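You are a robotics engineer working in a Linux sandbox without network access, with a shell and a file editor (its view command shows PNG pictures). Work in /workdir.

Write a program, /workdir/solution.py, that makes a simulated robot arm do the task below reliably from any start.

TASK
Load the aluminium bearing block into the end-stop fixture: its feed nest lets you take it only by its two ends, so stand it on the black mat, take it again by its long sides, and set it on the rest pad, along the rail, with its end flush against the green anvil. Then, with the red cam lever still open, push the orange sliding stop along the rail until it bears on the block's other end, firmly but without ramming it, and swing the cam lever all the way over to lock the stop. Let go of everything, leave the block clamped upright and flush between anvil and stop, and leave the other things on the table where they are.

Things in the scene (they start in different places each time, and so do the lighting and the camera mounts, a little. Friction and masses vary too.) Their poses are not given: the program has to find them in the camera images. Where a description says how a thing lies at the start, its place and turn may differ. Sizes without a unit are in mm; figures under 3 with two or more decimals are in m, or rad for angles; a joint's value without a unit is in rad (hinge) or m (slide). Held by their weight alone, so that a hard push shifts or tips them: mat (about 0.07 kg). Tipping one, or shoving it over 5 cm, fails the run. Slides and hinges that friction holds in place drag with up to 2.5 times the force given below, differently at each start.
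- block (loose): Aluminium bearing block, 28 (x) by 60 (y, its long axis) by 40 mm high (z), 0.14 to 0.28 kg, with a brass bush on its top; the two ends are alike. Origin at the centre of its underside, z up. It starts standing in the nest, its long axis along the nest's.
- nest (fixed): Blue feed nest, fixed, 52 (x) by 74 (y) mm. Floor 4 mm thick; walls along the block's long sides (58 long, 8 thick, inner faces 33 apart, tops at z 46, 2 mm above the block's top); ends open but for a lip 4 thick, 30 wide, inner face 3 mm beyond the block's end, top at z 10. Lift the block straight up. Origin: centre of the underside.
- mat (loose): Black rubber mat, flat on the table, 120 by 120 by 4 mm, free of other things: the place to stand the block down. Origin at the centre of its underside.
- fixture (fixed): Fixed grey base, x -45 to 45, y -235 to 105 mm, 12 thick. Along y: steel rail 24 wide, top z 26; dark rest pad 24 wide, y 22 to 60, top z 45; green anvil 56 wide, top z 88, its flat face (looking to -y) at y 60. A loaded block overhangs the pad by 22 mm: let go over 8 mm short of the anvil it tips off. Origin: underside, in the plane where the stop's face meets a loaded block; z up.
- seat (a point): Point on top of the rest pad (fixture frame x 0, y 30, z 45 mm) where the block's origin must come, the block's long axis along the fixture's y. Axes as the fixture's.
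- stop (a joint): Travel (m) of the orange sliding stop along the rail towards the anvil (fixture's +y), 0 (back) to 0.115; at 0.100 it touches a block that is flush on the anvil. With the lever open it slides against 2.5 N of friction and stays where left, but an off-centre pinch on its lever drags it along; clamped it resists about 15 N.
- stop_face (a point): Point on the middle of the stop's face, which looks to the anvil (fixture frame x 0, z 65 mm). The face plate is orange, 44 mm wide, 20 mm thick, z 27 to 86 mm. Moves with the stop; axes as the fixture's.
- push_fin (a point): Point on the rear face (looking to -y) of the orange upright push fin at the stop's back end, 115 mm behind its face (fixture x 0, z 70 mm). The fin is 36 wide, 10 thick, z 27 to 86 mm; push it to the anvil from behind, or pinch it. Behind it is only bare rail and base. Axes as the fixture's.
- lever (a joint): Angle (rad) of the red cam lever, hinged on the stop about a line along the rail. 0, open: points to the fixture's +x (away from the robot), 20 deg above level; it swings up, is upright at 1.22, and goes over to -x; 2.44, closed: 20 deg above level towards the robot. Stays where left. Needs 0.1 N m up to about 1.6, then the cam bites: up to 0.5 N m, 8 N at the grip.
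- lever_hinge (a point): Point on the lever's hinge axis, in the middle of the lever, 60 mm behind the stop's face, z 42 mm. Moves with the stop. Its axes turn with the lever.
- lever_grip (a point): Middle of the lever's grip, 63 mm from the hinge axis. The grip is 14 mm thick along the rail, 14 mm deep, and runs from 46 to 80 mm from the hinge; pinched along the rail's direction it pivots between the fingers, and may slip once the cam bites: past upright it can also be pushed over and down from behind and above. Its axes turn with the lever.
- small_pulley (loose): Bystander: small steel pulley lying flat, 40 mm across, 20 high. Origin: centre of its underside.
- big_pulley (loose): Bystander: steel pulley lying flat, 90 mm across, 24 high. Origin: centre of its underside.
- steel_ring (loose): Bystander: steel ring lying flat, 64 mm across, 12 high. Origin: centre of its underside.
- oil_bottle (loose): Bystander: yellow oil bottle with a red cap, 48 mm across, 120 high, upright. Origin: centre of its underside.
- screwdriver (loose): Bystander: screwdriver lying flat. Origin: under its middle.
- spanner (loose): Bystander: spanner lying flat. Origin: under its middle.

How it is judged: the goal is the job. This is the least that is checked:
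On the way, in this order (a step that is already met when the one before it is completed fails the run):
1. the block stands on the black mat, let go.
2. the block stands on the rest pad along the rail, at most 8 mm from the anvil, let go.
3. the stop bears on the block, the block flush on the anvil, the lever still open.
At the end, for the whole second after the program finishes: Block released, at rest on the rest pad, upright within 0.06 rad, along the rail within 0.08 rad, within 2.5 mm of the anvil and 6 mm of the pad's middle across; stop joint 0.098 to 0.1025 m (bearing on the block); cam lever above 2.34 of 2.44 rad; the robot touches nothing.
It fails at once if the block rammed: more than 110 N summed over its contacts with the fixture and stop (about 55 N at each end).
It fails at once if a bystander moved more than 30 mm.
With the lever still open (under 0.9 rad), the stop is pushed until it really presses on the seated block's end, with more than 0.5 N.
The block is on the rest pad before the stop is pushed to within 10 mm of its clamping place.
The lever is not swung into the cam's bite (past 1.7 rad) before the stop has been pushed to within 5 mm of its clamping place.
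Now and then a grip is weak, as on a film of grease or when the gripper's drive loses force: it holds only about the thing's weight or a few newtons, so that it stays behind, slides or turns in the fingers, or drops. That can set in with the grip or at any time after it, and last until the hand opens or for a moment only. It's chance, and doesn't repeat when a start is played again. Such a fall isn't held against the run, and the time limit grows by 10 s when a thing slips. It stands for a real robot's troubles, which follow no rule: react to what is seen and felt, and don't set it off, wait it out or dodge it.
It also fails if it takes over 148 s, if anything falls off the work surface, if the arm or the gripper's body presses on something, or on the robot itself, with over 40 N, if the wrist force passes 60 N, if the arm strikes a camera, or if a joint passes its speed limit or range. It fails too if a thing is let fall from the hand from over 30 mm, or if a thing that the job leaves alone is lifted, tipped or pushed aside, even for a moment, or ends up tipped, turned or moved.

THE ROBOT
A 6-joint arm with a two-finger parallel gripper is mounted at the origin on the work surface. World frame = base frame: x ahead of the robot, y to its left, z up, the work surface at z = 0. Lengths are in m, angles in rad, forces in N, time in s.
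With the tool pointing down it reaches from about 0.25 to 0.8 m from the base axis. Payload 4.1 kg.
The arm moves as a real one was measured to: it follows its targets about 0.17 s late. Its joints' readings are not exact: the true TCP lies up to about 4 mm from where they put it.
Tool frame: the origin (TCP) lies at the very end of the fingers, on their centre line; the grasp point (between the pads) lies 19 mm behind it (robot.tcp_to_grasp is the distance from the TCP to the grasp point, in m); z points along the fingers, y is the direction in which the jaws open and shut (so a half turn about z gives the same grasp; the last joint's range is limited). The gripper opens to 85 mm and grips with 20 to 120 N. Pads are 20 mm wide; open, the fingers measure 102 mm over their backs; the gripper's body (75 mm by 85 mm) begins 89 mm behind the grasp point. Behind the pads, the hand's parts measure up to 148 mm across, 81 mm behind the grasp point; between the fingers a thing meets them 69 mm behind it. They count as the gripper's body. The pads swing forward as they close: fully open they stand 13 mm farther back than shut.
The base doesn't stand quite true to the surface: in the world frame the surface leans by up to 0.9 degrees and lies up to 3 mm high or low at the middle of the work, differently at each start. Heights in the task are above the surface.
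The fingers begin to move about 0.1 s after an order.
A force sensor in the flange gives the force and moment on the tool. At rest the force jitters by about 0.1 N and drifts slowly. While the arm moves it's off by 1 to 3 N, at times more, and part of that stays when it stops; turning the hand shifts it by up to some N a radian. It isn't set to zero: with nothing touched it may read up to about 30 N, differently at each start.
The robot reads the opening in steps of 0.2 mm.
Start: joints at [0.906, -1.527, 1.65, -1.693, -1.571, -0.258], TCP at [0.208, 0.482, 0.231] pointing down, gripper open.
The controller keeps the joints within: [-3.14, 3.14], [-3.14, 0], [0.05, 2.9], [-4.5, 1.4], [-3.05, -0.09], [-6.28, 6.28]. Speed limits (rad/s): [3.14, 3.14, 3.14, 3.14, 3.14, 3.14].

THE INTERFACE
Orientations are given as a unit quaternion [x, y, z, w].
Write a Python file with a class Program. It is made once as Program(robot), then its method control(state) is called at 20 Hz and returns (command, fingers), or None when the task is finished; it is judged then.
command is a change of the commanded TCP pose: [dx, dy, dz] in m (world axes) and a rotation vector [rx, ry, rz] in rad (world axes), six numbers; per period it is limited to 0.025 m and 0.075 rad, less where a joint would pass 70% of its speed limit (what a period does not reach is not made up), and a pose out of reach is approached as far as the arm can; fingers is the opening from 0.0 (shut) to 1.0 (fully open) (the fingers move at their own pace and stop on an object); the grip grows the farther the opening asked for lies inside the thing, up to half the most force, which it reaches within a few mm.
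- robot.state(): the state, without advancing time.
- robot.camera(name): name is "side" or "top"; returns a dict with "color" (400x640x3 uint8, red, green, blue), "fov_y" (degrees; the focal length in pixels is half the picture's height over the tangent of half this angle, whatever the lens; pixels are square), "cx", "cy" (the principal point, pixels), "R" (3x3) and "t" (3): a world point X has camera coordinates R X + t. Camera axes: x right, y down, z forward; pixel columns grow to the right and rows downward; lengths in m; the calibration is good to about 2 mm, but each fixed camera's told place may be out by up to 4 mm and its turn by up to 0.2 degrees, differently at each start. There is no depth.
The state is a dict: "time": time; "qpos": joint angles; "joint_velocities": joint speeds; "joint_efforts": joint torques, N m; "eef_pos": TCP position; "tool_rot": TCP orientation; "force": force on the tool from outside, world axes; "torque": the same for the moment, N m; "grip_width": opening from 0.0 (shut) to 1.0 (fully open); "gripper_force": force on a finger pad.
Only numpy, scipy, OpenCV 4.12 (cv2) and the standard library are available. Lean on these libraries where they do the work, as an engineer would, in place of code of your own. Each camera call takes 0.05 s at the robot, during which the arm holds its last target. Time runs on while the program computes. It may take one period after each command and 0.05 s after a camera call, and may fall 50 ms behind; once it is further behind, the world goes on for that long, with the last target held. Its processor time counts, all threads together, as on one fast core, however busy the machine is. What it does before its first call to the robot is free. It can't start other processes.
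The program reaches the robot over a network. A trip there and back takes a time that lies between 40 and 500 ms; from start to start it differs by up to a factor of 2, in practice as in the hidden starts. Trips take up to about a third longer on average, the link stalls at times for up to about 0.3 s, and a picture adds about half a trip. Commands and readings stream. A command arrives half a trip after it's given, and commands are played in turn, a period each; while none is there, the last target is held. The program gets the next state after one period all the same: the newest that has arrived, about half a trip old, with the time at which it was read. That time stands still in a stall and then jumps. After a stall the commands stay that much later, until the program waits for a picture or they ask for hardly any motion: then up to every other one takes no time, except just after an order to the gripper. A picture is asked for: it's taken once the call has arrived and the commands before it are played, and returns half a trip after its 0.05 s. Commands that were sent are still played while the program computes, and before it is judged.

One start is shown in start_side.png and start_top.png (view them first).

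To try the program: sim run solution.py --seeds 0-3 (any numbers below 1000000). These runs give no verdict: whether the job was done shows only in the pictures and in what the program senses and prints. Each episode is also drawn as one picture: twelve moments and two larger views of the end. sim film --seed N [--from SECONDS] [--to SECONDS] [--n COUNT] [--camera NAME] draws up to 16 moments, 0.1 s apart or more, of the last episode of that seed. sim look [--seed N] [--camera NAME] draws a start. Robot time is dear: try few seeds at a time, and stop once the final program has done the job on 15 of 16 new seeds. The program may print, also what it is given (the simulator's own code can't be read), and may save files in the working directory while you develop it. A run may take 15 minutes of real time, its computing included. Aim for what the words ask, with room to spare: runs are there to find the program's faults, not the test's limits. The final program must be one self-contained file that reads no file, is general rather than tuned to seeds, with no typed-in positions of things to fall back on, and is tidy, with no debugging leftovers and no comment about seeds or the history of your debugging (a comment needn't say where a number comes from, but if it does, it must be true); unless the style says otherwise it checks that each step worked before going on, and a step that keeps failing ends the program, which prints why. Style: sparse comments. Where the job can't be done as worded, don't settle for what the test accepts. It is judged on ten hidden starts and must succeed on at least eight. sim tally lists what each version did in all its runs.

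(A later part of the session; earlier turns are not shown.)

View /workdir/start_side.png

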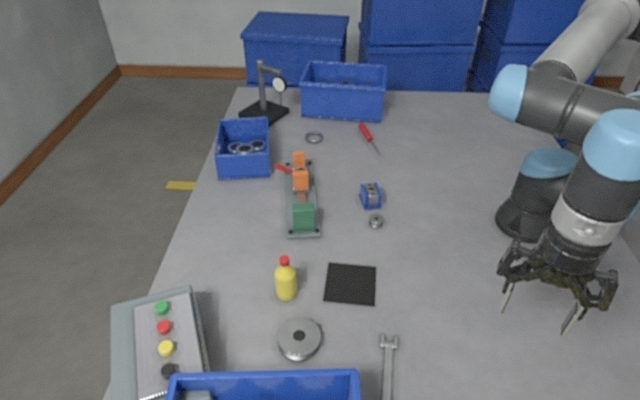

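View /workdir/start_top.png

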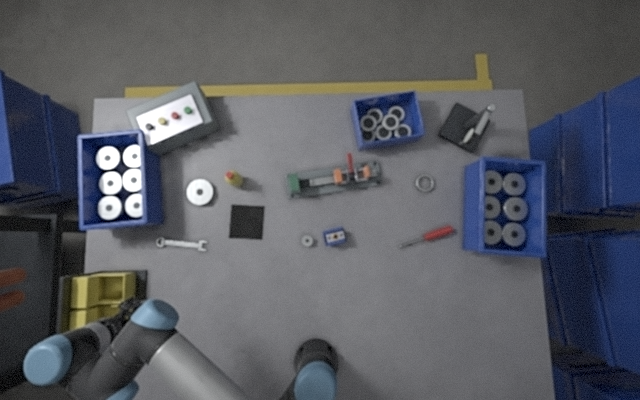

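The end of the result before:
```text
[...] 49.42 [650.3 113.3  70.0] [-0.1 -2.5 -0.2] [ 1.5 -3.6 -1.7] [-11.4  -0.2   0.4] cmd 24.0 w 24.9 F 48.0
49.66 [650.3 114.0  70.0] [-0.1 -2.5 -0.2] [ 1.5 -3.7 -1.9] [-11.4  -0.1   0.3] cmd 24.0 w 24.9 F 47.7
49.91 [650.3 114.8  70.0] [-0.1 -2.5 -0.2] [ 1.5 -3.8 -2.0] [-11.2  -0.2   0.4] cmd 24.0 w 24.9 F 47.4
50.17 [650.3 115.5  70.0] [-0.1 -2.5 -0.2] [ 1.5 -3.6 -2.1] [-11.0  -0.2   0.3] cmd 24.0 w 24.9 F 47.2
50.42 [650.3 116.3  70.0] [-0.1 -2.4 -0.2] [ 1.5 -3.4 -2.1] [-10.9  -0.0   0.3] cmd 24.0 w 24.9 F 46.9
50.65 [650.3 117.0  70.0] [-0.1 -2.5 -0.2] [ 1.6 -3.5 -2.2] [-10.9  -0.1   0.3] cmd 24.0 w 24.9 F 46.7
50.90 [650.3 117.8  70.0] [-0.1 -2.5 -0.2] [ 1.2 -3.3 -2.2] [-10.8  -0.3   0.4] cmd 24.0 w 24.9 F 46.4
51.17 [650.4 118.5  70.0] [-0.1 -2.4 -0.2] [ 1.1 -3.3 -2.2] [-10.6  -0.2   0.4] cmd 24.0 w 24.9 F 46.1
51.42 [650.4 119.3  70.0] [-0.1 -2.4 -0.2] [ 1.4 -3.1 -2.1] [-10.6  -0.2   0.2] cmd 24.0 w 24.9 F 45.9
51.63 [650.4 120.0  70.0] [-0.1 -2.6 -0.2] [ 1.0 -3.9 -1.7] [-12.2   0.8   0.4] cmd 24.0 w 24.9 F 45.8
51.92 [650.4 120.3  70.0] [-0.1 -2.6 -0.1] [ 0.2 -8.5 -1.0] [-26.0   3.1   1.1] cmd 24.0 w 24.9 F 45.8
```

```bash
cd /workdir; cat > t5.py <<'E'
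import pickle
from vis import *
np.set_printoptions(precision=1,suppress=True,linewidth=200)
F=lambda p:placed(fixture_boxes(p[3],p[4]),rot_z(p[2]),np.array([p[0],p[1],0]))
for e in('e2','e3'):
    d=pickle.load(open(f'data/{e}.pkl','rb'))
    V=[[View(c) for c in s] for s in d['shots']]
    mk={}
    for n,i in d['marks']: mk.setdefault(n,d['log'][i-1][1])
    f=[fit(v,F,spot_fixture(V[0][0])+[.15],[MM,MM,.005,MM,.02],("anvil","stop","lever"))[0] for v in V[0]]
    m=spot_mat(V[0][0]); fm=np.mean(f,0); Rf=rot_z(fm[2])
    print(e,f[0]*1e3,f[1]*1e3)
    for c in(0,1):
        mp=fit(V[0][c],lambda p:placed(MAT,rot_z(p[2]),np.r_[p[:2],0]),m,[MM,MM,.02],("mat",),1)[0]
        B=lambda p:placed(MAT,rot_z(mp[2]),np.r_[mp[:2],0])+placed(BLOCK,rot_z(p[2]),np.r_[p[:2],.004])
        p,r=fit(V[2][c],B,[*m[:2],fm[2]+np.pi/2],[MM,MM,.02],("block",),1)
        print(' mat',c,(p[:2]-mk['open'][:2])@Rf[:2,:2]*1e3,(p[2]-fm[2]-np.pi/2)*1e3,r,'-> predicted across',(((fm-f[c])[:2]+p[:2]-mk['open'][:2])@Rf[:2,:2])[0]*1e3)
        for k,z,y in ((3,.053,.02),(4,.045,.03),(7,.045,.03)):
            if k==3 and c==0: continue
            tr=f[c][3] if k<7 else .1
            B=lambda p:placed(fixture_boxes(tr,f[1][4])+placed(BLOCK,rot_z(p[2]),np.r_[p[:2],z]),rot_z(f[c][2]),np.r_[f[c][:2],0])
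            for foc in (("block",),("bush","hole")):
                p,r=fit(V[k][c],B,[0,y,0],[MM,MM,.02],foc,1)
                m_=fit.match
                print('    ',k,foc,p*1e3,'%.2f'%r, m_.colours[m_.parts=='bush'][-1]*100,m_.colours[m_.parts=='block'][-1]*100)
E
python3 t5.py
```

```text
e2 [636.2 138.4 131.4  26.  280.5] [636.3 141.4 140.5  25.4 284.6]
 mat 0 [3.9 3.7] -20.904756297523974 0.08901326679780157 -> predicted across 4.118490844601789
     4 ('block',) [  4.2  30.9 -12. ] 0.14 [68.9 40.4  1.1] [228.9   3.4  -0. ]
     4 ('bush', 'hole') [ 4.1 30.3  5.7] 0.17 [75.9 38.   1.3] [224.8   3.7  -0.2]
     7 ('block',) [ 4.4 30.9  6.9] 0.10 [65.6 33.5  2. ] [228.7   5.8   0.1]
     7 ('bush', 'hole') [ 4.1 30.2 27.4] 0.12 [71.7 33.4  2.1] [224.4   5.5  -0. ]
 mat 1 [3.4 5.9] 14.877320585932496 0.13997421556819506 -> predicted across 3.1635794703721047
     3 ('block',) [  1.7  21.1 103.3] 0.63 [64.8 20.5  2.5] [155.7   7.4   0.1]
     3 ('bush', 'hole') [  3.8  18.8 -32. ] 0.18 [60.7 20.4  2.3] [156.3   6.5   0.2]
     4 ('block',) [  3.6  29.  -17. ] 0.45 [70.9 31.7  2.3] [181.7   4.8   0.3]
     4 ('bush', 'hole') [  3.4  29.1 -23.5] 0.18 [69.2 30.1  1.9] [181.1   5.2   0.6]
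     7 ('block',) [  3.2  29.4 -57.8] 0.25 [71.5 23.7  3.5] [182.3  10.7  -1.5]
     7 ('bush', 'hole') [  3.6  29.6 -59.2] 0.15 [73.1 27.1  2.4] [177.7   7.9  -0.7]
e3 [650.2  74.2 -17.2  11.6 248.7] [649.   76.3 -19.4   8.4  88.6]
 mat 0 [0.7 0.4] 14.034030799657149 0.10086807941831002 -> predicted across 0.06634646987861911
     4 ('block',) [-0.1 30.2 13.7] 0.16 [31.6 25.4  0.5] [203.5   5.2   1.7]
     4 ('bush', 'hole') [-0.6 29.9  4.4] 0.19 [36.8 24.3  1.3] [199.2   5.5   1.3]
     7 ('block',) [ 0.2 30.  17.2] 0.12 [35.7 20.8  1.6] [202.1   7.4   1.1]
     7 ('bush', 'hole') [-0.8 29.8 14.8] 0.15 [38.2 21.   2.1] [198.5   7.3   0.7]
 mat 1 [-0.7  8.4] -36.273737395840165 0.2532065908535919 -> predicted across -0.0740862480643334
     3 ('block',) [ -0.2  21.1 -43.8] 0.48 [37.  17.2  0.9] [148.1   4.3   1.4]
     3 ('bush', 'hole') [-0.6 20.6 -4.9] 0.25 [38.7 16.3  1.2] [144.4   4.7   1.3]
     4 ('block',) [ 0.  28.2 -5.3] 0.19 [55.7 15.1  2.3] [151.9   6.1   1.1]
     4 ('bush', 'hole') [ 0.2 28.1  5.3] 0.22 [56.2 16.6  1.6] [151.    5.1   1.5]
     7 ('block',) [ -0.4  29.3 -33. ] 0.14 [52.8 12.2  2.5] [155.7  11.1  -0.3]
     7 ('bush', 'hole') [ 0.3 29.1  3.6] 0.09 [54.6 14.3  2.1] [153.7   9.8  -0.1]
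```

```bash
cd /workdir; cat > solution.py <<'E'
"""Loads the bearing block into the end-stop fixture: nest -> mat -> rest pad, push the stop, lock the lever."""
import copy
from collections import namedtuple

import cv2
import numpy as np
from scipy.optimize import least_squares
from scipy.spatial.transform import Rotation

cv2.setNumThreads(1)

MM = 1e-3
PERIOD = 0.05
EYE = np.eye(3)
UP = EYE[2]


class Failure(Exception):
    """Ends the program."""


class Setback(Exception):
    """Ends a step, which is tried again after a fresh look."""


def turn(rotvec):
    return Rotation.from_rotvec(rotvec).as_matrix()


def unit(v):
    return v / np.linalg.norm(v)


def at_height(p, z):
    return np.array([p[0], p[1], z])


def heading(v):
    return np.arctan2(v[1], v[0])


# ---------------------------------------------------------------- shapes

Box = namedtuple("Box", "part corners")
Pose = namedtuple("Pose", "R p")
CORNERS = np.array([[x, y, z] for x in (0, 1) for y in (0, 1) for z in (0, 1)])
FACES = np.array([[0, 1, 3, 2], [4, 6, 7, 5], [0, 4, 5, 1], [2, 3, 7, 6], [0, 2, 6, 4], [1, 5, 7, 3]])


def box(part, x, y, z):
    """A box given by its three ranges in mm."""
    return Box(part, np.array([x, y, z])[np.arange(3), CORNERS] * MM)


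def placed(boxes, R, p):
    return [Box(b.part, b.corners @ R.T + p) for b in boxes]


def on_table(x, y, yaw):
    return Pose(turn(UP * yaw), np.array([x, y, 0.0]))


def point(pose, x, y, z):
    """The world point at (x, y, z) mm in a frame."""
    return pose.p + pose.R @ (x, y, z) * MM


def within(pose, p):
    """A world point's coordinates in a frame, in mm."""
    return (p - pose.p) @ pose.R / MM


# The block's frame is at its centre.
BLOCK_SIZE = np.array([28, 60, 40]) * MM
BLOCK = [box("block", (-14, 14), (-30, 30), (-20, 20)), box("bush", (-6, 6), (-6, 6), (20, 20.5)),
         box("hole", (-3, 3), (17, 23), (20, 20.1)), box("hole", (-3, 3), (-23, -17), (20, 20.1))]
MAT = [box("mat", (-60, 60), (-60, 60), (0, 4))]
NEST = [box("nest", (-26, 26), (-37, 37), (0, 4)),
        box("nest", (-24.5, -16.5), (-29, 29), (4, 46)), box("nest", (16.5, 24.5), (-29, 29), (4, 46)),
        box("nest", (-15, 15), (-37, -33), (4, 10)), box("nest", (-15, 15), (33, 37), (4, 10))]
FRAME = [box("base", (-45, 45), (-235, 105), (0, 12)), box("rail", (-12, 12), (-225, 22), (12, 26)),
         box("pad", (-12, 12), (22, 60), (12, 45)), box("anvil", (-28, 28), (60, 90), (12, 88))]
STOP = [box("stop", (-22, 22), (-20, 0), (27, 86)), box("carriage", (-22, 22), (-105, -20), (27, 36)),
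        box("carriage", (-19, 19), (-76, -44), (36, 46)), box("stop", (-18, 18), (-115, -105), (27, 86))]
LEVER = [box("lever", (20, 46), (-5, 5), (-5, 5)), box("lever", (46, 80), (-7, 7), (-7, 7))]
IN_NEST, ON_MAT, ON_PAD = (0, 0, 24), (0, 0, 24), (0, 30, 65)
CLAMPED, LOCKED = 0.100, 2.44


def lever_turn(angle):
    return turn(-EYE[1] * (np.radians(20) + angle))


def hinge_at(travel):
    return np.array([0, travel - CLAMPED - 0.060, 0.042])


def fixture_boxes(travel, lever):
    return FRAME + placed(STOP, EYE, EYE[1] * (travel - CLAMPED)) + placed(LEVER, lever_turn(lever), hinge_at(travel))


def half_height(R):
    return np.abs(R[2]) @ BLOCK_SIZE / 2


# ---------------------------------------------------------------- vision

CELL = 2 * MM
WORK_AREA = Pose(EYE, np.array([0.525, 0, 0])), (325, 550)
GREY_AND_HUE = np.array([[0.58, 0.58, 0.58], [0.71, 0, -0.71], [-0.41, 0.82, -0.41]], np.float32).T


class View:
    """One camera picture, white-balanced on the table."""
    BLUR = np.array([0.55, 1.0], np.float32)

    def __init__(self, shot):
        self.R, self.t = np.asarray(shot["R"]), np.asarray(shot["t"])
        self.rgb = shot["color"].astype(np.float32)
        self.f = self.rgb.shape[0] / 2 / np.tan(np.radians(shot["fov_y"]) / 2)
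        self.c = np.array([shot["cx"], shot["cy"]])
        self.rgb /= np.median(self.plan(WORK_AREA[0], (220, 350), 15 * MM), axis=(0, 1))

    @property
    def eye(self):
        return -self.R.T @ self.t

    def shifted(self, offset):
        view = copy.copy(self)
        view.t = self.t + self.R @ offset
        return view

    def project(self, X):
        P = X @ self.R.T + self.t
        return P[..., :2] / P[..., 2:] * self.f + self.c

    def sample(self, X):
        uv = self.project(X).astype(np.float32)
        return cv2.remap(self.rgb, uv, None, cv2.INTER_LINEAR, borderMode=cv2.BORDER_REPLICATE)

    def plan(self, pose, half, cell=CELL):
        """The picture laid on a frame's xy plane, half (mm) to each side: rows along x, columns along y."""
        x, y = np.meshgrid(*(np.arange(-h * MM, h * MM + cell / 2, cell) for h in half), indexing="ij")
        return self.sample(np.dstack([x, y]) @ pose.R[:, :2].T + pose.p)

    def work_area(self, z):
        return cv2.GaussianBlur(self.plan(Pose(EYE, WORK_AREA[0].p + UP * z), WORK_AREA[1]), (0, 0), 1)

    def pixels_near(self, boxes, margin):
        mask = np.zeros(self.rgb.shape[:2], np.uint8)
        for b in boxes:
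            cv2.fillConvexPoly(mask, cv2.convexHull(np.rint(self.project(b.corners)).astype(np.int32)), 1)
        return np.argwhere(cv2.dilate(mask, np.ones((2 * margin + 1,) * 2, np.uint8)))[:, ::-1]

    def layers(self, boxes):
        """The boxes from front to back, each with the faces that look to the camera."""
        corners, eye = np.array([b.corners for b in boxes]), self.eye
        edges = corners[:, [1, 2, 4]] - corners[:, :1]
        axes = edges / np.linalg.norm(edges, axis=2, keepdims=True)
        mid = corners.mean(1)

        def hides(i, j):
            between = np.vstack([axes[i], axes[j]]).T
            a, b, e = corners[i] @ between, corners[j] @ between, eye @ between
            gaps = np.concatenate([a.min(0) - b.max(0), b.min(0) - a.max(0)])
            in_front = np.concatenate([e > b.max(0), e < b.min(0)])
            apart = gaps > -1e-6
            return in_front[apart].all() if apart.any() else in_front[gaps.argmax()]

        todo, order = list(range(len(boxes))), []
        hidden = np.array([[i != j and hides(i, j) for j in todo] for i in todo])
        while todo:
            i = min(todo, key=lambda i: hidden[todo, i].sum())
            todo.remove(i)
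            centres = corners[i][FACES].mean(1)
            order.append((i, FACES[np.sum((centres - mid[i]) * (eye - centres), axis=1) > 0]))
        return order

    def coverage(self, boxes, layers, uv):
        """Share of each pixel that each face covers (last: the background), blurred as grey is and as hue is."""
        free, rows = np.ones((2, 1, len(uv)), np.float32), []
        for i, faces in layers:
            quad = self.project(boxes[i].corners)[faces].astype(np.float32)
            edge = quad[:, [1, 2, 3, 0]] - quad
            n = np.stack([edge[..., 1], -edge[..., 0]], -1) / (np.linalg.norm(edge, axis=2, keepdims=True) + 1e-9)
            depth = n @ uv.T - np.sum(n * quad, axis=2, keepdims=True)
            inside = np.tanh(depth / (2 * self.BLUR[:, None, None, None]))
            strips = np.maximum(inside[:, :, :2] + inside[:, :, 2:], 0)
            share = strips[:, :, 0] * strips[:, :, 1] / 4
            rows.append(share * free)
            free = free * np.maximum(1 - share.sum(1, keepdims=True), 0)
        return np.concatenate(rows + [free], axis=1).astype(float)


class Match:
    """Compares boxes with a view around the parts in focus, giving each face the flat colour that suits it best."""

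    def __init__(self, view, boxes, focus, grey_weight):
        self.view, self.layers = view, view.layers(boxes)
        px = view.pixels_near([b for b in boxes if b.part in focus], 3)
        self.uv = px.astype(np.float32)
        self.seen = view.rgb[px[:, 1], px[:, 0]] @ GREY_AND_HUE * (grey_weight, 1, 1)
        parts = np.array([boxes[i].part for i, faces in self.layers for _ in faces] + ["table"])
        same = parts[:, None] == parts
        self.alike = 1.01 * np.eye(len(same)) - same / same.sum(0)
        self.weight = np.ones(len(px))

    def miss(self, boxes):
        grey, hue = self.view.coverage(boxes, self.layers, self.uv)
        drawn = []
        for cover, seen, pull in ((grey, self.seen[:, :1], 0.5), (hue, self.seen[:, 1:], 3)):
            weighted = cover * self.weight ** 2
            drawn.append(cover.T @ np.linalg.solve(weighted @ cover.T + pull * self.alike, weighted @ seen))
        return np.hstack(drawn) - self.seen

    def discount_outliers(self, boxes):
        for _ in range(3):
            error = np.sum(self.miss(boxes) ** 2, axis=1)
            self.weight = 1 / np.sqrt(1 + error / (8 * np.median(error)))


def fit(views, model, start, step, focus, grey_weight, rounds=3):
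    """The parameters for which the boxes model(p) match the views best; step gives each one's scale."""
    p, step = np.array(start, float), np.asarray(step)
    for n in range(rounds):
        matches = [Match(view, model(p), focus, grey_weight) for view in views]
        for match in matches if n else ():
            match.discount_outliers(model(p))

        def residual(d):
            boxes = model(p + (d - 10) * step)
            return np.concatenate([(m.miss(boxes) * m.weight[:, None]).ravel() for m in matches] + [0.005 * (d - 10)])

        d = least_squares(residual, np.full(len(p), 10.0), diff_step=0.01, max_nfev=4, xtol=2e-3, ftol=2e-3).x
        p = p + (d - 10) * step
    return p


def work_point(cell):
    return WORK_AREA[0].p[:2] + np.array(cell) * CELL - np.array(WORK_AREA[1]) * MM


def blobs(mask, least, most):
    """(centre, (short, long) in mm, heading of the long side, fill) of the blobs with an area (mm2) in range."""
    found = []
    count, labels, stats, _ = cv2.connectedComponentsWithStats(mask.astype(np.uint8))
    for i in range(1, count):
        left, top, width, height, area = stats[i] * (1, 1, 1, 1, (CELL / MM) ** 2)
        whole = min(left, top) > 0 and left + width < mask.shape[1] and top + height < mask.shape[0]
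        if whole and least < area < most:
            centre, (a, b), angle = cv2.minAreaRect(np.argwhere(labels == i).astype(np.float32))
            size = (np.sort([a, b]) + 1) * CELL / MM
            found.append((work_point(centre), size, np.radians(angle + (90 if b > a else 0)), area / size.prod()))
    return found


def least_bad(options, name):
    if not options:
        raise Failure(f"the {name} is not to be seen")
    return min(options)[1]


def spot_fixture(top):
    """Rough x, y, yaw and travel, from the green anvil in line with the stop's two orange plates."""
    r, g, b = cv2.split(top.work_area(0.086))
    greens = blobs((g - (r + b) / 2 > 0.05 * (g + 0.3)) & (g > r + 0.04), 700, 6000)
    oranges = blobs((r - b > 0.13 * (r + 0.3)) & (g - b > 0.04 * r) & (r - g > 0.11 * r), 200, 3500)
    options = []
    for anvil, *_ in greens:
        for fin, *_ in oranges:
            length, along = np.linalg.norm(anvil - fin), unit(anvil - fin)
            miss = min(np.linalg.norm(fin + 0.1 * along - plate) for plate, *_ in oranges)
            if 0.16 < length < 0.32 and miss < 0.02:
                options.append((miss, [*(anvil - 0.075 * along), heading(along) - np.pi / 2, 0.285 - length]))
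    return least_bad(options, "fixture")


def spot_nest(top):
    r, g, b = cv2.split(top.work_area(0.04))
    options = []
    for level in (0.05, 0.07, 0.1):
        blue = (b - (r + g) / 2 > level * (b + 0.3)).astype(np.uint8)
        blue = cv2.morphologyEx(blue, cv2.MORPH_CLOSE, cv2.getStructuringElement(cv2.MORPH_ELLIPSE, (23, 23)))
        options += [(np.abs(size - (57, 76)).sum(), [*c]) for c, size, *_ in blobs(blue, 1500, 8000)]
    centre = at_height(least_bad(options, "nest"), 0.044)
    _, face = spot_top_face(top, centre, np.arange(0, np.pi, 0.1), 18)
    return [*face.p[:2], heading(face.R[:, 0])]


def spot_mat(top):
    grey = top.work_area(0.004).mean(2)
    options = []
    for level in (0.4, 0.5, 0.6, 0.7):
        dark = cv2.morphologyEx((grey < level).astype(np.uint8), cv2.MORPH_OPEN, np.ones((9, 9), np.uint8))
        options += [(np.abs(size - 120).sum() + 100 * (1 - fill), [*c, angle])
                    for c, size, angle, fill in blobs(dark, 11000, 18000) if np.hypot(*c) < 0.8]
    return least_bad(options, "mat")


def spot_bottles(top):
    r, g, b = cv2.split(top.work_area(0.06))
    return [c for c, *_ in blobs((g - b > 0.2 * (g + 0.3)) & (r < 1.25 * g), 500, 6000)]


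def top_face_pattern():
    """Grey and warmth of the block's top, at 1 mm: the brass bush between two dark holes."""
    x, y = np.mgrid[-10:11, -26:27]
    bush, holes = np.hypot(x, y), np.hypot(x, np.abs(y) - 20)
    pattern = np.dstack([-1.0 * (bush < 7) - 0.9 * (holes < 3.5), 0.5 * (bush < 9)])
    return cv2.GaussianBlur(pattern.astype(np.float32), (0, 0), 2.5)


TOP_FACE = top_face_pattern()


def spot_top_face(view, near, yaws, reach):
    """Correlation and pose of the best match of the block's top within reach (mm) of a point."""
    best = -1, None
    for yaw in yaws:
        frame = Pose(turn(UP * yaw), near)
        image = view.plan(frame, (10 + reach, 26 + reach), MM) @ GREY_AND_HUE[:, :2] * np.float32((1, 2))
        _, score, _, (j, i) = cv2.minMaxLoc(cv2.matchTemplate(image, TOP_FACE, cv2.TM_CCOEFF_NORMED))
        if score > best[0]:
            best = score, Pose(frame.R, point(frame, i - reach, j - reach, 0))
    return best


class Scene:
    """What the cameras show, in a frame that both agree on and in which the table lies at z = 0."""

    def __init__(self, views):
        self.first = self.views = views
        self.marks = []
        top = views[0]
        *place, self.travel = spot_fixture(top)
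        self.fixture, (self.travel, _) = self.survey(
            lambda p: fixture_boxes(*p), [*place, self.travel, 0.2], [MM, 0.02], ("anvil", "stop", "lever"), 0.3)
        loaded = NEST + placed(BLOCK, EYE, np.array(IN_NEST) * MM)
        self.nest, _ = self.survey(lambda p: loaded, spot_nest(top), [], ("nest",), 0.5)
        self.mat, _ = self.survey(lambda p: MAT, spot_mat(top), [], ("mat",), 1)
        self.bottles = spot_bottles(top)
        self.lever = 0
        self.read_stop()

    def survey(self, boxes, start, steps, focus, grey_weight):
        """Fits a thing in each view, and notes how far each camera sees it from the agreed place."""
        def model(p):
            return placed(boxes(p[3:]), *on_table(*p[:3]))

        steps = [MM, MM, 0.01, *steps]
        top = fit(self.views[:1], model, start, steps, focus, grey_weight)
        side = fit(self.views[1:], model, top, steps, focus, grey_weight)
        if np.linalg.norm((side - top)[:2]) > 0.025 or abs(side[2] - top[2]) > 0.15:
            side = top
        p = top.copy()
        p[:3] += (side - top)[:3] * (0.5, 0.2, 0.5)  # the side camera confuses y with height
        self.marks.append((p[:2], [at_height(q - p, 0) for q in (top, side)]))
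        return on_table(*p[:3]), p[3:]

    def near(self, p, views=None):
        """The views, brought to agree around a point."""
        weights = [1 / (np.linalg.norm(place - p[:2]) + 0.02) ** 3 for place, _ in self.marks]
        offsets = np.average([offsets for _, offsets in self.marks], axis=0, weights=weights)
        return [view.shifted(offset) for view, offset in zip(views or self.views, offsets)]

    def fixed_boxes(self):
        return (placed(fixture_boxes(self.travel, self.lever), *self.fixture)
                + placed(NEST, *self.nest) + placed(MAT, *self.mat))

    def read_stop(self, block=None):
        """Measures the stop's travel from above and the lever's angle from the side."""
        top, side = self.near(self.fixture.p)
        others = placed(BLOCK, *block) if block else []
        angles = np.arange(-0.1, LOCKED + 0.1, 0.03)
        rays = np.array([np.outer(np.arange(35, 78, 4) * MM, lever_turn(a)[:, 0]) for a in angles])
        r, g, b = cv2.split(side.sample((rays + hinge_at(self.travel)) @ self.fixture.R.T + self.fixture.p))
        lever = angles[np.mean(np.minimum(r - g - 1.5 * np.abs(g - b), 0.5), axis=1).argmax()]

        def model(travel, lever):
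            return placed(fixture_boxes(travel, lever), *self.fixture) + others

        self.travel, = fit([top], lambda p: model(p[0], lever), [self.travel], [MM], ("stop",), 0.3, 2)
        self.lever, = fit([side], lambda p: model(self.travel, p[0]), [lever], [0.02], ("lever",), 0.2, 2)

    def upright_block(self, centre, yaw, reach=16):
        """The block's pose if it stands close to the one given, else None."""
        top, side = self.near(centre)
        score, face = spot_top_face(top, centre + UP * 0.02, yaw + np.arange(-0.3, 0.31, 0.1), reach)
        if score < 0.55:
            return None
        side_score, side_face = spot_top_face(side, face.p, [heading(face.R[:, 0])], 10)
        if side_score > 0.55 and np.linalg.norm(side_face.p - face.p) > 6 * MM:
            return None

        def pose(p):
            return Pose(turn(UP * p[2]), at_height(p, centre[2]))

        around = self.boxes_around(centre)
        return pose(fit([top], lambda p: around + placed(BLOCK, *pose(p)), [*face.p[:2], heading(face.R[:, 0])],
                        [MM, MM, 0.02], ("block",), 1, 2))

    def boxes_around(self, p):
        def close(corners):
            return np.all(corners.min(0)[:2] < p[:2] + 0.06) and np.all(corners.max(0)[:2] > p[:2] - 0.06)
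        return [b for b in self.fixed_boxes() if close(b.corners)]

    def held_block(self, side, centre):
        """Where the side camera sees a block that is held along the rail, close to centre; else None."""
        _, side = self.near(centre, [side, side])
        score, face = spot_top_face(side, centre + UP * 0.02, [heading(self.fixture.R[:, 0])], 14)
        if score < 0.5:
            return None
        p = fit([side], lambda p: placed(BLOCK, face.R, at_height(p, centre[2])), face.p[:2],
                [MM, MM], ("bush", "hole"), 1, 2)
        return at_height(p, centre[2])

    def find_block(self, expected):
        for pose in expected, Pose(self.nest.R, point(self.nest, *IN_NEST)):
            block = self.upright_block(pose.p, heading(pose.R[:, 0]))
            if block:
                return block
        raise Failure("lost")


# ---------------------------------------------------------------- motion

FULL_OPEN = 85 * MM
FINGER_WIDTH, FINGER_THICKNESS = 20 * MM, 7.5 * MM
GRIP_RATE = 11.5 / MM  # N of grip per m by which the opening asked for lies inside the thing


def tool_frame(jaws, back=UP):
    """The tool's orientation with the jaws along one direction and the wrist towards another."""
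    y = unit(jaws - (jaws @ back) * back)
    return np.column_stack([np.cross(y, -back), y, -back])


def pad_setback(opening):
    """How far the finger tips stand behind the TCP."""
    return np.interp(opening / MM, [20, 40, 60, 85], [0, 1.5, 5, 13]) * MM


class Arm:
    """Motions as generators: each yield ends a period, with p, R and opening as its targets."""

    def __init__(self, state):
        self.state = state
        self.p = np.array(state["eef_pos"])
        self.R = Rotation.from_quat(state["tool_rot"]).as_matrix()
        self.opening = FULL_OPEN
        self.holding = None

    @property
    def width(self):
        return self.state["grip_width"] * FULL_OPEN

    def step(self):
        yield
        if self.holding and self.width < self.holding - 8 * MM:
            raise Setback("the grip was lost")

    def wait(self, seconds):
        for _ in range(round(seconds / PERIOD)):
            yield from self.step()

    def pause(self, seconds):
        """Waits until the readings are that much newer."""
        end = self.state["time"] + seconds
        while self.state["time"] < end:
            yield from self.step()

    def settle(self):
        """Waits until the arm is seen at its target, or held up short of it; returns the force at rest."""
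        end = self.state["time"] + 1.2
        while self.state["time"] < end:
            still = np.abs(self.state["joint_velocities"]).max() < 0.01
            if still and np.linalg.norm(self.state["eef_pos"] - self.p) < 0.7 * MM:
                break
            yield from self.step()
        return (yield from self.mean_force())

    def mean_force(self):
        forces = []
        for _ in range(3):
            yield from self.step()
            forces.append(self.state["force"])
        return np.mean(forces, axis=0)

    def handier(self, R):
        """R or R with the fingers swapped: the one that is nearer and winds the wrist up less."""
        def cost(option):
            spin = Rotation.from_matrix(option @ self.R.T).as_rotvec()
            return np.linalg.norm(spin) + 0.35 * abs(self.state["qpos"][5] - spin[2])
        return min(R, R * (-1, -1, 1), key=cost)

    def move(self, p, R=None, speed=0.45, acceleration=2.0):
        start, first = self.p, self.R
        spin = np.zeros(3) if R is None else Rotation.from_matrix(R @ first.T).as_rotvec()
        distance = np.linalg.norm(p - start)
        sweep = np.linalg.norm(spin * (1.6, 1.6, 1))
        seconds = max(1.5 * distance / speed, np.sqrt(6 * distance / acceleration), 1.5 * sweep / 1.35,
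                      1.5 * (sweep + abs(heading(p) - heading(start))) / 1.8)
        for u in np.linspace(0, 1, int(seconds / PERIOD) + 2)[1:]:
            u = u * u * (3 - 2 * u)
            self.p, self.R = start + (p - start) * u, turn(spin * u) @ first
            yield from self.step()

    def follow(self, path, speed):
        for p in resampled([self.p, *path], speed * PERIOD)[1:]:
            self.p = p
            yield from self.step()

    def probe(self, target, zero, force, lead, speed):
        """Moves towards target until resisted by force, never more than lead ahead of the last reading."""
        direction = unit(target - self.p)
        while (zero - self.state["force"]) @ direction < force:
            left = (target - self.p) @ direction
            if left < 1e-6 and (target - self.state["eef_pos"]) @ direction < 0.3 * MM:
                return False
            room = lead - (self.p - self.state["eef_pos"]) @ direction
            advance = np.clip(min(left, room), 0, speed * PERIOD)
            self.stuck = 0 if advance > 0.01 * MM else getattr(self, "stuck", 0) + 1
            if self.stuck > 30:
                self.stuck = 0
                return False
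            self.p = self.p + direction * advance
            yield from self.step()
        return True

    def fingers(self, opening, speed=0.15):
        while abs(opening - self.opening) > 1e-9:
            self.opening += np.clip(opening - self.opening, -speed * PERIOD, speed * PERIOD)
            yield from self.step()

    def grip(self, size, force):
        """Closes gently on a thing of this size and checks that it is held."""
        yield from self.fingers(size - force / GRIP_RATE, 0.03)
        end = self.state["time"] + 1.6
        while self.state["gripper_force"] < 0.6 * force and self.state["time"] < end:
            yield from self.step()
        yield from self.pause(0.2)
        if self.state["gripper_force"] < 0.4 * force or abs(self.width - size) > 6 * MM:
            raise Setback("the fingers got no firm hold")
        self.holding = size

    def release(self, opening):
        self.holding = None
        yield from self.fingers(min(self.opening + 4 * MM, opening), 0.03)
        yield from self.fingers(opening)
        yield from self.wait(0.25)


def resampled(path, spacing):
    path = np.array(path)
    lengths = np.r_[0, np.cumsum(np.linalg.norm(np.diff(path, axis=0), axis=1))]
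    marks = np.linspace(0, lengths[-1], int(lengths[-1] / spacing) + 2)
    return np.column_stack([np.interp(marks, lengths, column) for column in path.T])


# ---------------------------------------------------------------- the job

TRAVEL_HEIGHT = 0.15
CARRY_HEIGHT = 0.062  # of the block's underside
FIRM_GRIP, LIGHT_GRIP = 40, 10  # N; a light grip lets the block slide before a contact gets hard
PARK_X = 0.27


class Program:
    def __init__(self, robot):
        self.robot = robot
        self.arm = self.scene = self.steps = None
        self.bias = np.zeros(3)  # the arm's coordinates less the scene's

    def control(self, state):
        if self.arm is None:
            self.arm, self.steps = Arm(state), self.job()
        arm = self.arm
        arm.state, p, R = state, arm.p, arm.R
        try:
            next(self.steps)
        except StopIteration:
            return None
        return np.r_[arm.p - p, Rotation.from_matrix(arm.R @ R.T).as_rotvec()], arm.opening / FULL_OPEN

    def job(self):
        try:
            self.scene = Scene(self.pictures())
            block = yield from self.load_block()
            yield from self.clamp(block)
            print("done: the block is clamped")
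        except Failure as failure:
            print(f"stopped: {failure}")

    def pictures(self):
        return [View(self.robot.camera(name)) for name in ("top", "side")]

    def look(self, clear_x=PARK_X):
        """Draws the arm out of the cameras' way and takes fresh pictures."""
        arm = self.arm
        yield from arm.move(at_height(arm.p, max(arm.p[2], TRAVEL_HEIGHT)))
        level = tool_frame(arm.R[:, 1])
        yield from arm.move(np.array([clear_x, np.clip(arm.p[1], -0.3, 0.3), 0.18]), level)
        self.scene.views = self.pictures()

    def attempt(self, step):
        """Runs a step; on a setback lets go, and returns None."""
        try:
            return (yield from step)
        except Setback as setback:
            print(f"setback at {self.arm.state['time']:.0f} s: {setback}")
            arm = self.arm
            arm.holding = None
            yield from arm.release(min(max(arm.width, arm.opening) + 14 * MM, FULL_OPEN))

    def calibrate(self, direction, offset):
        """Takes in that the arm's coordinates exceed the scene's by offset along one direction."""
        if abs(offset @ direction) < 14 * MM:
            self.bias = self.bias + direction * ((offset - self.bias) @ direction)

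    # -------- the block

    def load_block(self):
        scene = self.scene
        block = Pose(scene.nest.R, point(scene.nest, *IN_NEST))
        staged = False
        for _ in range(8):
            if staged and self.grip_axis(block, prefer=0) == 0 and block.R[2, 2] > 0.99:
                goal = Pose(scene.fixture.R, point(scene.fixture, *ON_PAD))
                yield from self.attempt(self.to_pad(block, goal))
                yield from self.look()
                block = scene.find_block(goal)
            else:
                goal = Pose(scene.fixture.R, point(scene.mat, *ON_MAT))
                left = yield from self.attempt(self.to_mat(block, goal))
                yield from self.look()
                block = scene.find_block(goal)
                if left and np.linalg.norm(block.p - goal.p) < 15 * MM:
                    self.calibrate(left.R[:, 1], left.p - block.p)
            staged = staged or (self.on_mat(block) and block.R[2, 2] > 0.99)
            if staged and self.seated(block):
                return block
        raise Failure("the block could not be set on the rest pad")

    def on_mat(self, block):
        return np.abs(within(self.scene.mat, block.p)[:2]).max() < 35

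    def seated(self, block, across=3.5, gap=3.0, askew=0.06):
        x, y, z = within(self.scene.fixture, block.p) - ON_PAD
        return (abs(x) < across and abs(y) < gap and abs(z) < 5 and block.R[2, 2] > 0.99
                and abs(block.R[:, 1] @ self.scene.fixture.R[:, 0]) < askew)

    def grip_axis(self, block, prefer):
        return 1 if np.hypot(*within(self.scene.nest, block.p)[:2]) < 15 else prefer

    def take(self, block, axis):
        """Grips the block across one of its axes; returns its pose in the tool's frame."""
        arm, size = self.arm, BLOCK_SIZE[axis]
        R = arm.handier(tool_frame(block.R[:, axis]))
        centre = block.p + self.bias
        tcp = centre - UP * (2 * MM + pad_setback(size))
        arm.opening = min(size + 30 * MM, FULL_OPEN)
        yield from arm.move(at_height(tcp, TRAVEL_HEIGHT), R)
        yield from arm.move(tcp, speed=0.2)
        zero = yield from arm.settle()
        yield from arm.grip(size, FIRM_GRIP)
        sideways = (arm.state["force"] - zero) @ R[:, 1]
        if abs(sideways) > 8:
            yield from arm.move(arm.p + R[:, 1] * np.clip(sideways / 10, -4, 4) * MM)
        return Pose(R.T @ block.R, R.T @ (centre - tcp))

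    def route(self, start, goal):
        """Points at which to turn on a low way around the fixture and the bottle, or None if there is none."""
        fixture = self.scene.fixture
        face = (self.scene.travel - CLAMPED) / MM

        def clear(path):
            for p in resampled(path, 5 * MM):
                x, y, _ = within(fixture, p)
                if x > -75 and -275 < y < 130 and not (face + 35 < y < 25 and x < 15):
                    return False
                if any(np.linalg.norm(p[:2] - bottle) < 0.075 for bottle in self.scene.bottles):
                    return False
            return True

        leave, enter = (point(fixture, min(x, -85), y, 0) for x, y, _ in (within(fixture, start), within(fixture, goal)))
        for turns in [], [enter], [leave], [leave, enter]:
            if clear([at_height(start, 0), *turns, at_height(goal, 0)]):
                return turns

    def carry(self, held, goal):
        """Lifts the held block straight up and brings it over the goal; returns the TCP's place for the goal."""
        arm = self.arm
        R = min((goal.R @ turn(UP * a) @ held.R.T for a in (0, np.pi)),
                key=lambda R: Rotation.from_matrix(R @ arm.R.T).magnitude())
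        tcp = goal.p + self.bias - R @ held.p
        turns = self.route(arm.p - self.bias, goal.p)
        underside = CARRY_HEIGHT if turns is not None else 0.135
        height = max(tcp[2] - goal.p[2] + half_height(goal.R) + underside, arm.p[2] + 0.012)
        yield from arm.move(at_height(arm.p, height), speed=0.12, acceleration=1)
        for p in [p + self.bias for p in turns or []] + [tcp]:
            yield from arm.move(at_height(p, height), R, speed=0.25, acceleration=1)
        return tcp

    def set_down(self, z):
        """Lowers the block in a light grip until it meets what lies at about the TCP height z."""
        arm = self.arm
        arm.opening = arm.holding - LIGHT_GRIP / GRIP_RATE
        yield from arm.wait(0.2)
        yield from arm.move(at_height(arm.p, min(arm.p[2], z + 9 * MM)), speed=0.06)

    def lower(self, z, zero):
        arm = self.arm
        if (yield from arm.probe(at_height(arm.p, z - 9 * MM), zero, 4.5, 4 * MM, 0.008)):
            yield from arm.pause(0.3)

    def to_mat(self, block, goal):
        arm = self.arm
        held = yield from self.take(block, self.grip_axis(block, prefer=1))
        tcp = yield from self.carry(held, goal)
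        zero = yield from arm.settle()
        yield from self.set_down(tcp[2])
        yield from self.lower(tcp[2], zero)
        left = Pose(arm.R, arm.p)
        yield from arm.release(min(arm.holding + 25 * MM, FULL_OPEN))
        return left

    def to_pad(self, block, goal):
        arm, (across, along, _) = self.arm, goal.R.T
        short = 9 * MM
        held = yield from self.take(block, 0)
        tcp = yield from self.carry(held, Pose(goal.R, goal.p - along * short))
        yield from arm.wait(0.15)
        seen = self.scene.held_block(View(self.robot.camera("side")), goal.p - along * short + UP * (arm.p - tcp)[2])
        if seen is not None:
            self.calibrate(across, arm.p - seen)
            yield from arm.move(arm.p + across * ((goal.p - seen) @ across))
        zero = yield from arm.settle()
        if (yield from arm.probe(arm.p + along * (short + 7 * MM), zero, 3.5, 2.5 * MM, 0.006)):
            yield from arm.move(arm.p + along * ((arm.state["eef_pos"] - arm.p) @ along - 0.8 * MM))
        yield from self.set_down(tcp[2])
        yield from self.lower(tcp[2], zero)
        yield from arm.move(arm.p + along * 1.5 * MM, speed=0.005)
        yield from arm.wait(0.2)
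        yield from arm.release(50 * MM)

    # -------- the stop and the lever

    def clamp(self, block):
        scene = self.scene
        scene.read_stop(block)
        hinge = yield from self.push_stop()
        scene.travel = CLAMPED
        for _ in range(4):
            yield from self.attempt(self.swing_lever(hinge))
            yield from self.look(scene.fixture.p[0] - 0.24)
            block = scene.find_block(block)
            scene.read_stop(block)
            if not self.seated(block, across=5.5, askew=0.08):
                raise Failure("the block has left its seat")
            if scene.lever > LOCKED - 0.08:
                return
        raise Failure("the lever could not be locked")

    def push_stop(self):
        """Pushes the fin with the shut fingers until the stop bears on the block; returns the lever's hinge."""
        arm, fixture = self.arm, self.scene.fixture
        along = fixture.R[:, 1]
        home = point(fixture, 0, -115, 68) + self.bias - along * FINGER_THICKNESS
        start = home - along * (CLAMPED - self.scene.travel + 14 * MM)
        arm.opening = 0
        yield from arm.move(at_height(start, TRAVEL_HEIGHT), arm.handier(tool_frame(along)))
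        yield from arm.move(start, speed=0.2)
        zero = yield from arm.settle()
        yield from arm.move(home - along * 8 * MM, speed=0.06)
        if not (yield from arm.probe(home + along * 12 * MM, zero, 14, 3.5 * MM, 0.006)):
            raise Failure("the stop did not come to bear on the block")
        yield from arm.pause(0.9)
        force = (zero - (yield from arm.mean_force())) @ along
        excess = (arm.state["eef_pos"] - home) @ along - force * 0.055 * MM  # less the fingers' flex
        if excess < -8 * MM:
            raise Failure("the stop is stuck short of the block")
        yield from arm.move(arm.p - along * 12 * MM)
        return fixture.p + self.bias + fixture.R @ hinge_at(CLAMPED) + along * excess

    def swing_lever(self, hinge):
        """Pinches the lever up to just past upright, then pushes it over and down with the shut fingers."""
        arm, R = self.arm, self.scene.fixture.R
        across, along, _ = R.T
        hinge = hinge + along * 0.3 * MM  # so that any drag on the stop is towards the block
        angle, past_upright = self.scene.lever, 1.35

        def pinch_at(a):
            return hinge + R @ lever_turn(a) @ (0.064, 0, 0) - UP * 0.012

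        def push_at(a):
            return hinge + R @ lever_turn(a) @ (0.065, 0, -0.007) + across * FINGER_WIDTH / 2

        yield from arm.move(at_height(arm.p, max(arm.p[2], 0.135)))
        tool = arm.handier(tool_frame(along))
        if angle < 1.1:
            arm.opening = 32 * MM
            yield from arm.move(at_height(pinch_at(angle), 0.135), tool)
            yield from arm.move(pinch_at(angle), speed=0.2)
            yield from arm.wait(0.2)
            yield from arm.grip(14 * MM, 14)
            yield from arm.follow([pinch_at(a) for a in np.linspace(angle, past_upright, 20)], 0.04)
            yield from arm.wait(0.2)
            yield from arm.pause(0.8)
            yield from arm.release(26 * MM)
            angle = past_upright
            yield from arm.move(push_at(angle - 0.3))
            yield from arm.fingers(0)
        else:
            arm.opening = 0
            yield from arm.move(at_height(push_at(angle - 0.3), 0.135), tool)
            yield from arm.move(push_at(angle - 0.3), speed=0.1)
        zero = yield from arm.settle()
        yield from arm.follow([push_at(a) for a in np.linspace(angle - 0.3, LOCKED - 0.2, 30)], 0.03)
        yield from arm.pause(0.8)
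        yield from arm.probe(push_at(LOCKED + 0.2), zero, 24, 2.5 * MM, 0.002)
        yield from arm.pause(0.8)
E
cat > devwrap.py <<'E'

import pickle as _pk, time as _tm, inspect as _in
np.set_printoptions(precision=1, suppress=True, linewidth=200)
_P=Program
class _Rob:
    def __init__(s,r): s.r=r; s.shots=[]
    def camera(s,n):
        c=s.r.camera(n); s.shots.append((n,s.r.state()['time'],c)); return c
def _trace(cls,name,fmt=lambda s,r:''):
    f=getattr(cls,name)
    def say(s,r):
        a=_CUR.arm
        print('%5.1f %s'%(a.state['time'],name),fmt(s,r))
    if _in.isgeneratorfunction(f):
        def g(s,*a,**k):
            r=yield from f(s,*a,**k); say(s,r); return r
    else:
        def g(s,*a,**k):
            r=f(s,*a,**k); say(s,r); return r
    setattr(cls,name,g)
def _blk(s,r): return 'None' if r is None else '%s fix %s yaw %.3f up %s'%(r.p*1e3,within(s.fixture,r.p),np.arcsin(r.R[:,1]@s.fixture.R[:,0]),r.R[2])
_trace(Scene,'find_block',_blk)
_trace(Scene,'held_block',lambda s,r:None if r is None else within(s.fixture,r))
_trace(Scene,'read_stop',lambda s,r:'%.1f %.3f'%(s.travel*1e3,s.lever))
_trace(Arm,'probe',lambda s,r:(r,s.state['eef_pos']*1e3))
_trace(Arm,'grip',lambda s,r:'%.1f %.1f'%(s.width*1e3,s.state['gripper_force']))
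_trace(_P,'calibrate',lambda s,r:s.bias*1e3)
_trace(_P,'push_stop',lambda s,r:within(s.scene.fixture,r-s.bias))
class Program(_P):
    def __init__(s,r):
        global _CUR; _CUR=s
        super().__init__(_Rob(r)); s.log=[]
    def control(s,st):
        out=None
        try:
            out=super().control(st); s.log.append((st,s.arm.p.copy(),s.arm.opening/FULL_OPEN)); return out
        finally:
            if out is None:
                f='/workdir/data/r_%d.pkl'%_tm.time_ns(); print(f)
                _pk.dump(dict(log=s.log,shots=s.robot.shots),open(f,'wb'))
E
cat > go.sh <<'E'
#!/bin/sh
cat solution.py devwrap.py $2 > dev.py
sim run dev.py --seeds $1 > o.txt
awk '/^seed [0-9]+:/{s=$2; sub(":","",s)} /data\/r_/{print "mv",$1,"data/r" s ".pkl"}' o.txt | sh
grep -v 'data/r_' o.txt
E
chmod +x go.sh
cat > t6.py <<'E'
import pickle,time
from solution import *
np.set_printoptions(precision=2,suppress=True,linewidth=200)
for s in range(14):
    d=pickle.load(open(f'data/s{s}.pkl','rb')); t=time.process_time()
    S=Scene([View(d[n][0]) for n in('top','side')]); t=time.process_time()-t
    c=point(S.nest,0,0,44); y=heading(S.nest.R[:,0])
    sc=[spot_top_face(v,c,[y],10)[0] for v in S.near(c)]
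    b=S.upright_block(point(S.nest,*IN_NEST),y)
    print(s,'%.1f'%t,S.fixture.p*1e3,'%.1f %.2f'%(S.travel*1e3,S.lever),S.nest.p*1e3,'%.2f'%y,np.array(sc),within(S.nest,b.p),'%.3f'%(b.R[:,1]@S.nest.R[:,0]),S.bottles)
E
OMP_NUM_THREADS=1 python3 t6.py
```

```text
0 0.5 [599.    92.69   0.  ] 46.3 0.29 [ 461.04 -226.02    0.  ] 0.29 [0.84 0.77] [ 0.03  0.5  24.  ] -0.002 [array([0.71, 0.28])]
1 0.5 [654.99  80.95   0.  ] 15.4 0.03 [ 437.88 -114.71    0.  ] 0.76 [0.87 0.79] [-0.36 -0.21 24.  ] -0.020 [array([0.64, 0.27])]
2 0.5 [636.03 139.17   0.  ] 25.9 0.26 [ 499.83 -150.52    0.  ] 2.87 [0.88 0.82] [ 0.01 -0.14 24.  ] 0.016 [array([0.65, 0.33])]
3 0.5 [649.55  74.71   0.  ] 11.4 0.10 [ 476.85 -242.82    0.  ] 0.24 [0.83 0.64] [ 0.15  1.03 24.  ] -0.013 [array([0.67, 0.27])]
4 0.5 [646.11 101.94   0.  ] 17.2 0.22 [431.81 -60.18   0.  ] 0.08 [0.83 0.81] [ 0.37  0.28 24.  ] -0.010 [array([0.65, 0.26])]
5 0.5 [538.33 153.45   0.  ] 25.2 0.26 [ 433.82 -206.4     0.  ] 2.77 [0.83 0.59] [-0.13 -0.39 24.  ] -0.026 [array([0.65, 0.22])]
6 0.5 [ 546.59 -101.77    0.  ] 29.1 0.16 [533.25 117.89   0.  ] 0.20 [0.83 0.84] [ 0.38  0.48 24.  ] 0.002 [array([0.67, 0.27])]
7 0.5 [609.39  59.39   0.  ] 48.4 0.22 [455.71  92.15   0.  ] 3.02 [0.83 0.83] [ 0.13 -0.66 24.  ] 0.003 [array([0.68, 0.24])]
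8 0.5 [617.27  33.45   0.  ] 5.1 0.32 [ 424.   -103.57    0.  ] 0.01 [0.82 0.73] [-0.14  0.33 24.  ] 0.029 [array([0.7, 0.3])]
9 0.5 [577.67   8.43   0.  ] 44.5 0.33 [551.21 241.24   0.  ] 0.49 [0.87 0.89] [ 1.7   0.54 24.  ] 0.024 [array([0.7 , 0.26])]
10 0.5 [599.73 206.16   0.  ] 41.2 0.30 [ 518.02 -121.06    0.  ] 2.42 [0.86 0.77] [ 0.18 -0.5  24.  ] 0.020 [array([0.76, 0.21])]
11 0.5 [639.77  99.06   0.  ] 44.2 0.13 [495.34  40.01   0.  ] 2.26 [0.84 0.83] [ 0.61 -1.01 24.  ] 0.012 [array([0.63, 0.28])]
12 0.5 [653.37 214.28   0.  ] 48.1 0.12 [ 490.96 -109.07    0.  ] 3.02 [0.84 0.8 ] [-0.84 -0.45 24.  ] -0.023 [array([0.73, 0.36])]
13 0.5 [630.23  56.52   0.  ] 27.6 0.33 [ 547.09 -161.38    0.  ] 3.12 [0.86 0.78] [-0.41 -0.25 24.  ] -0.020 []
```

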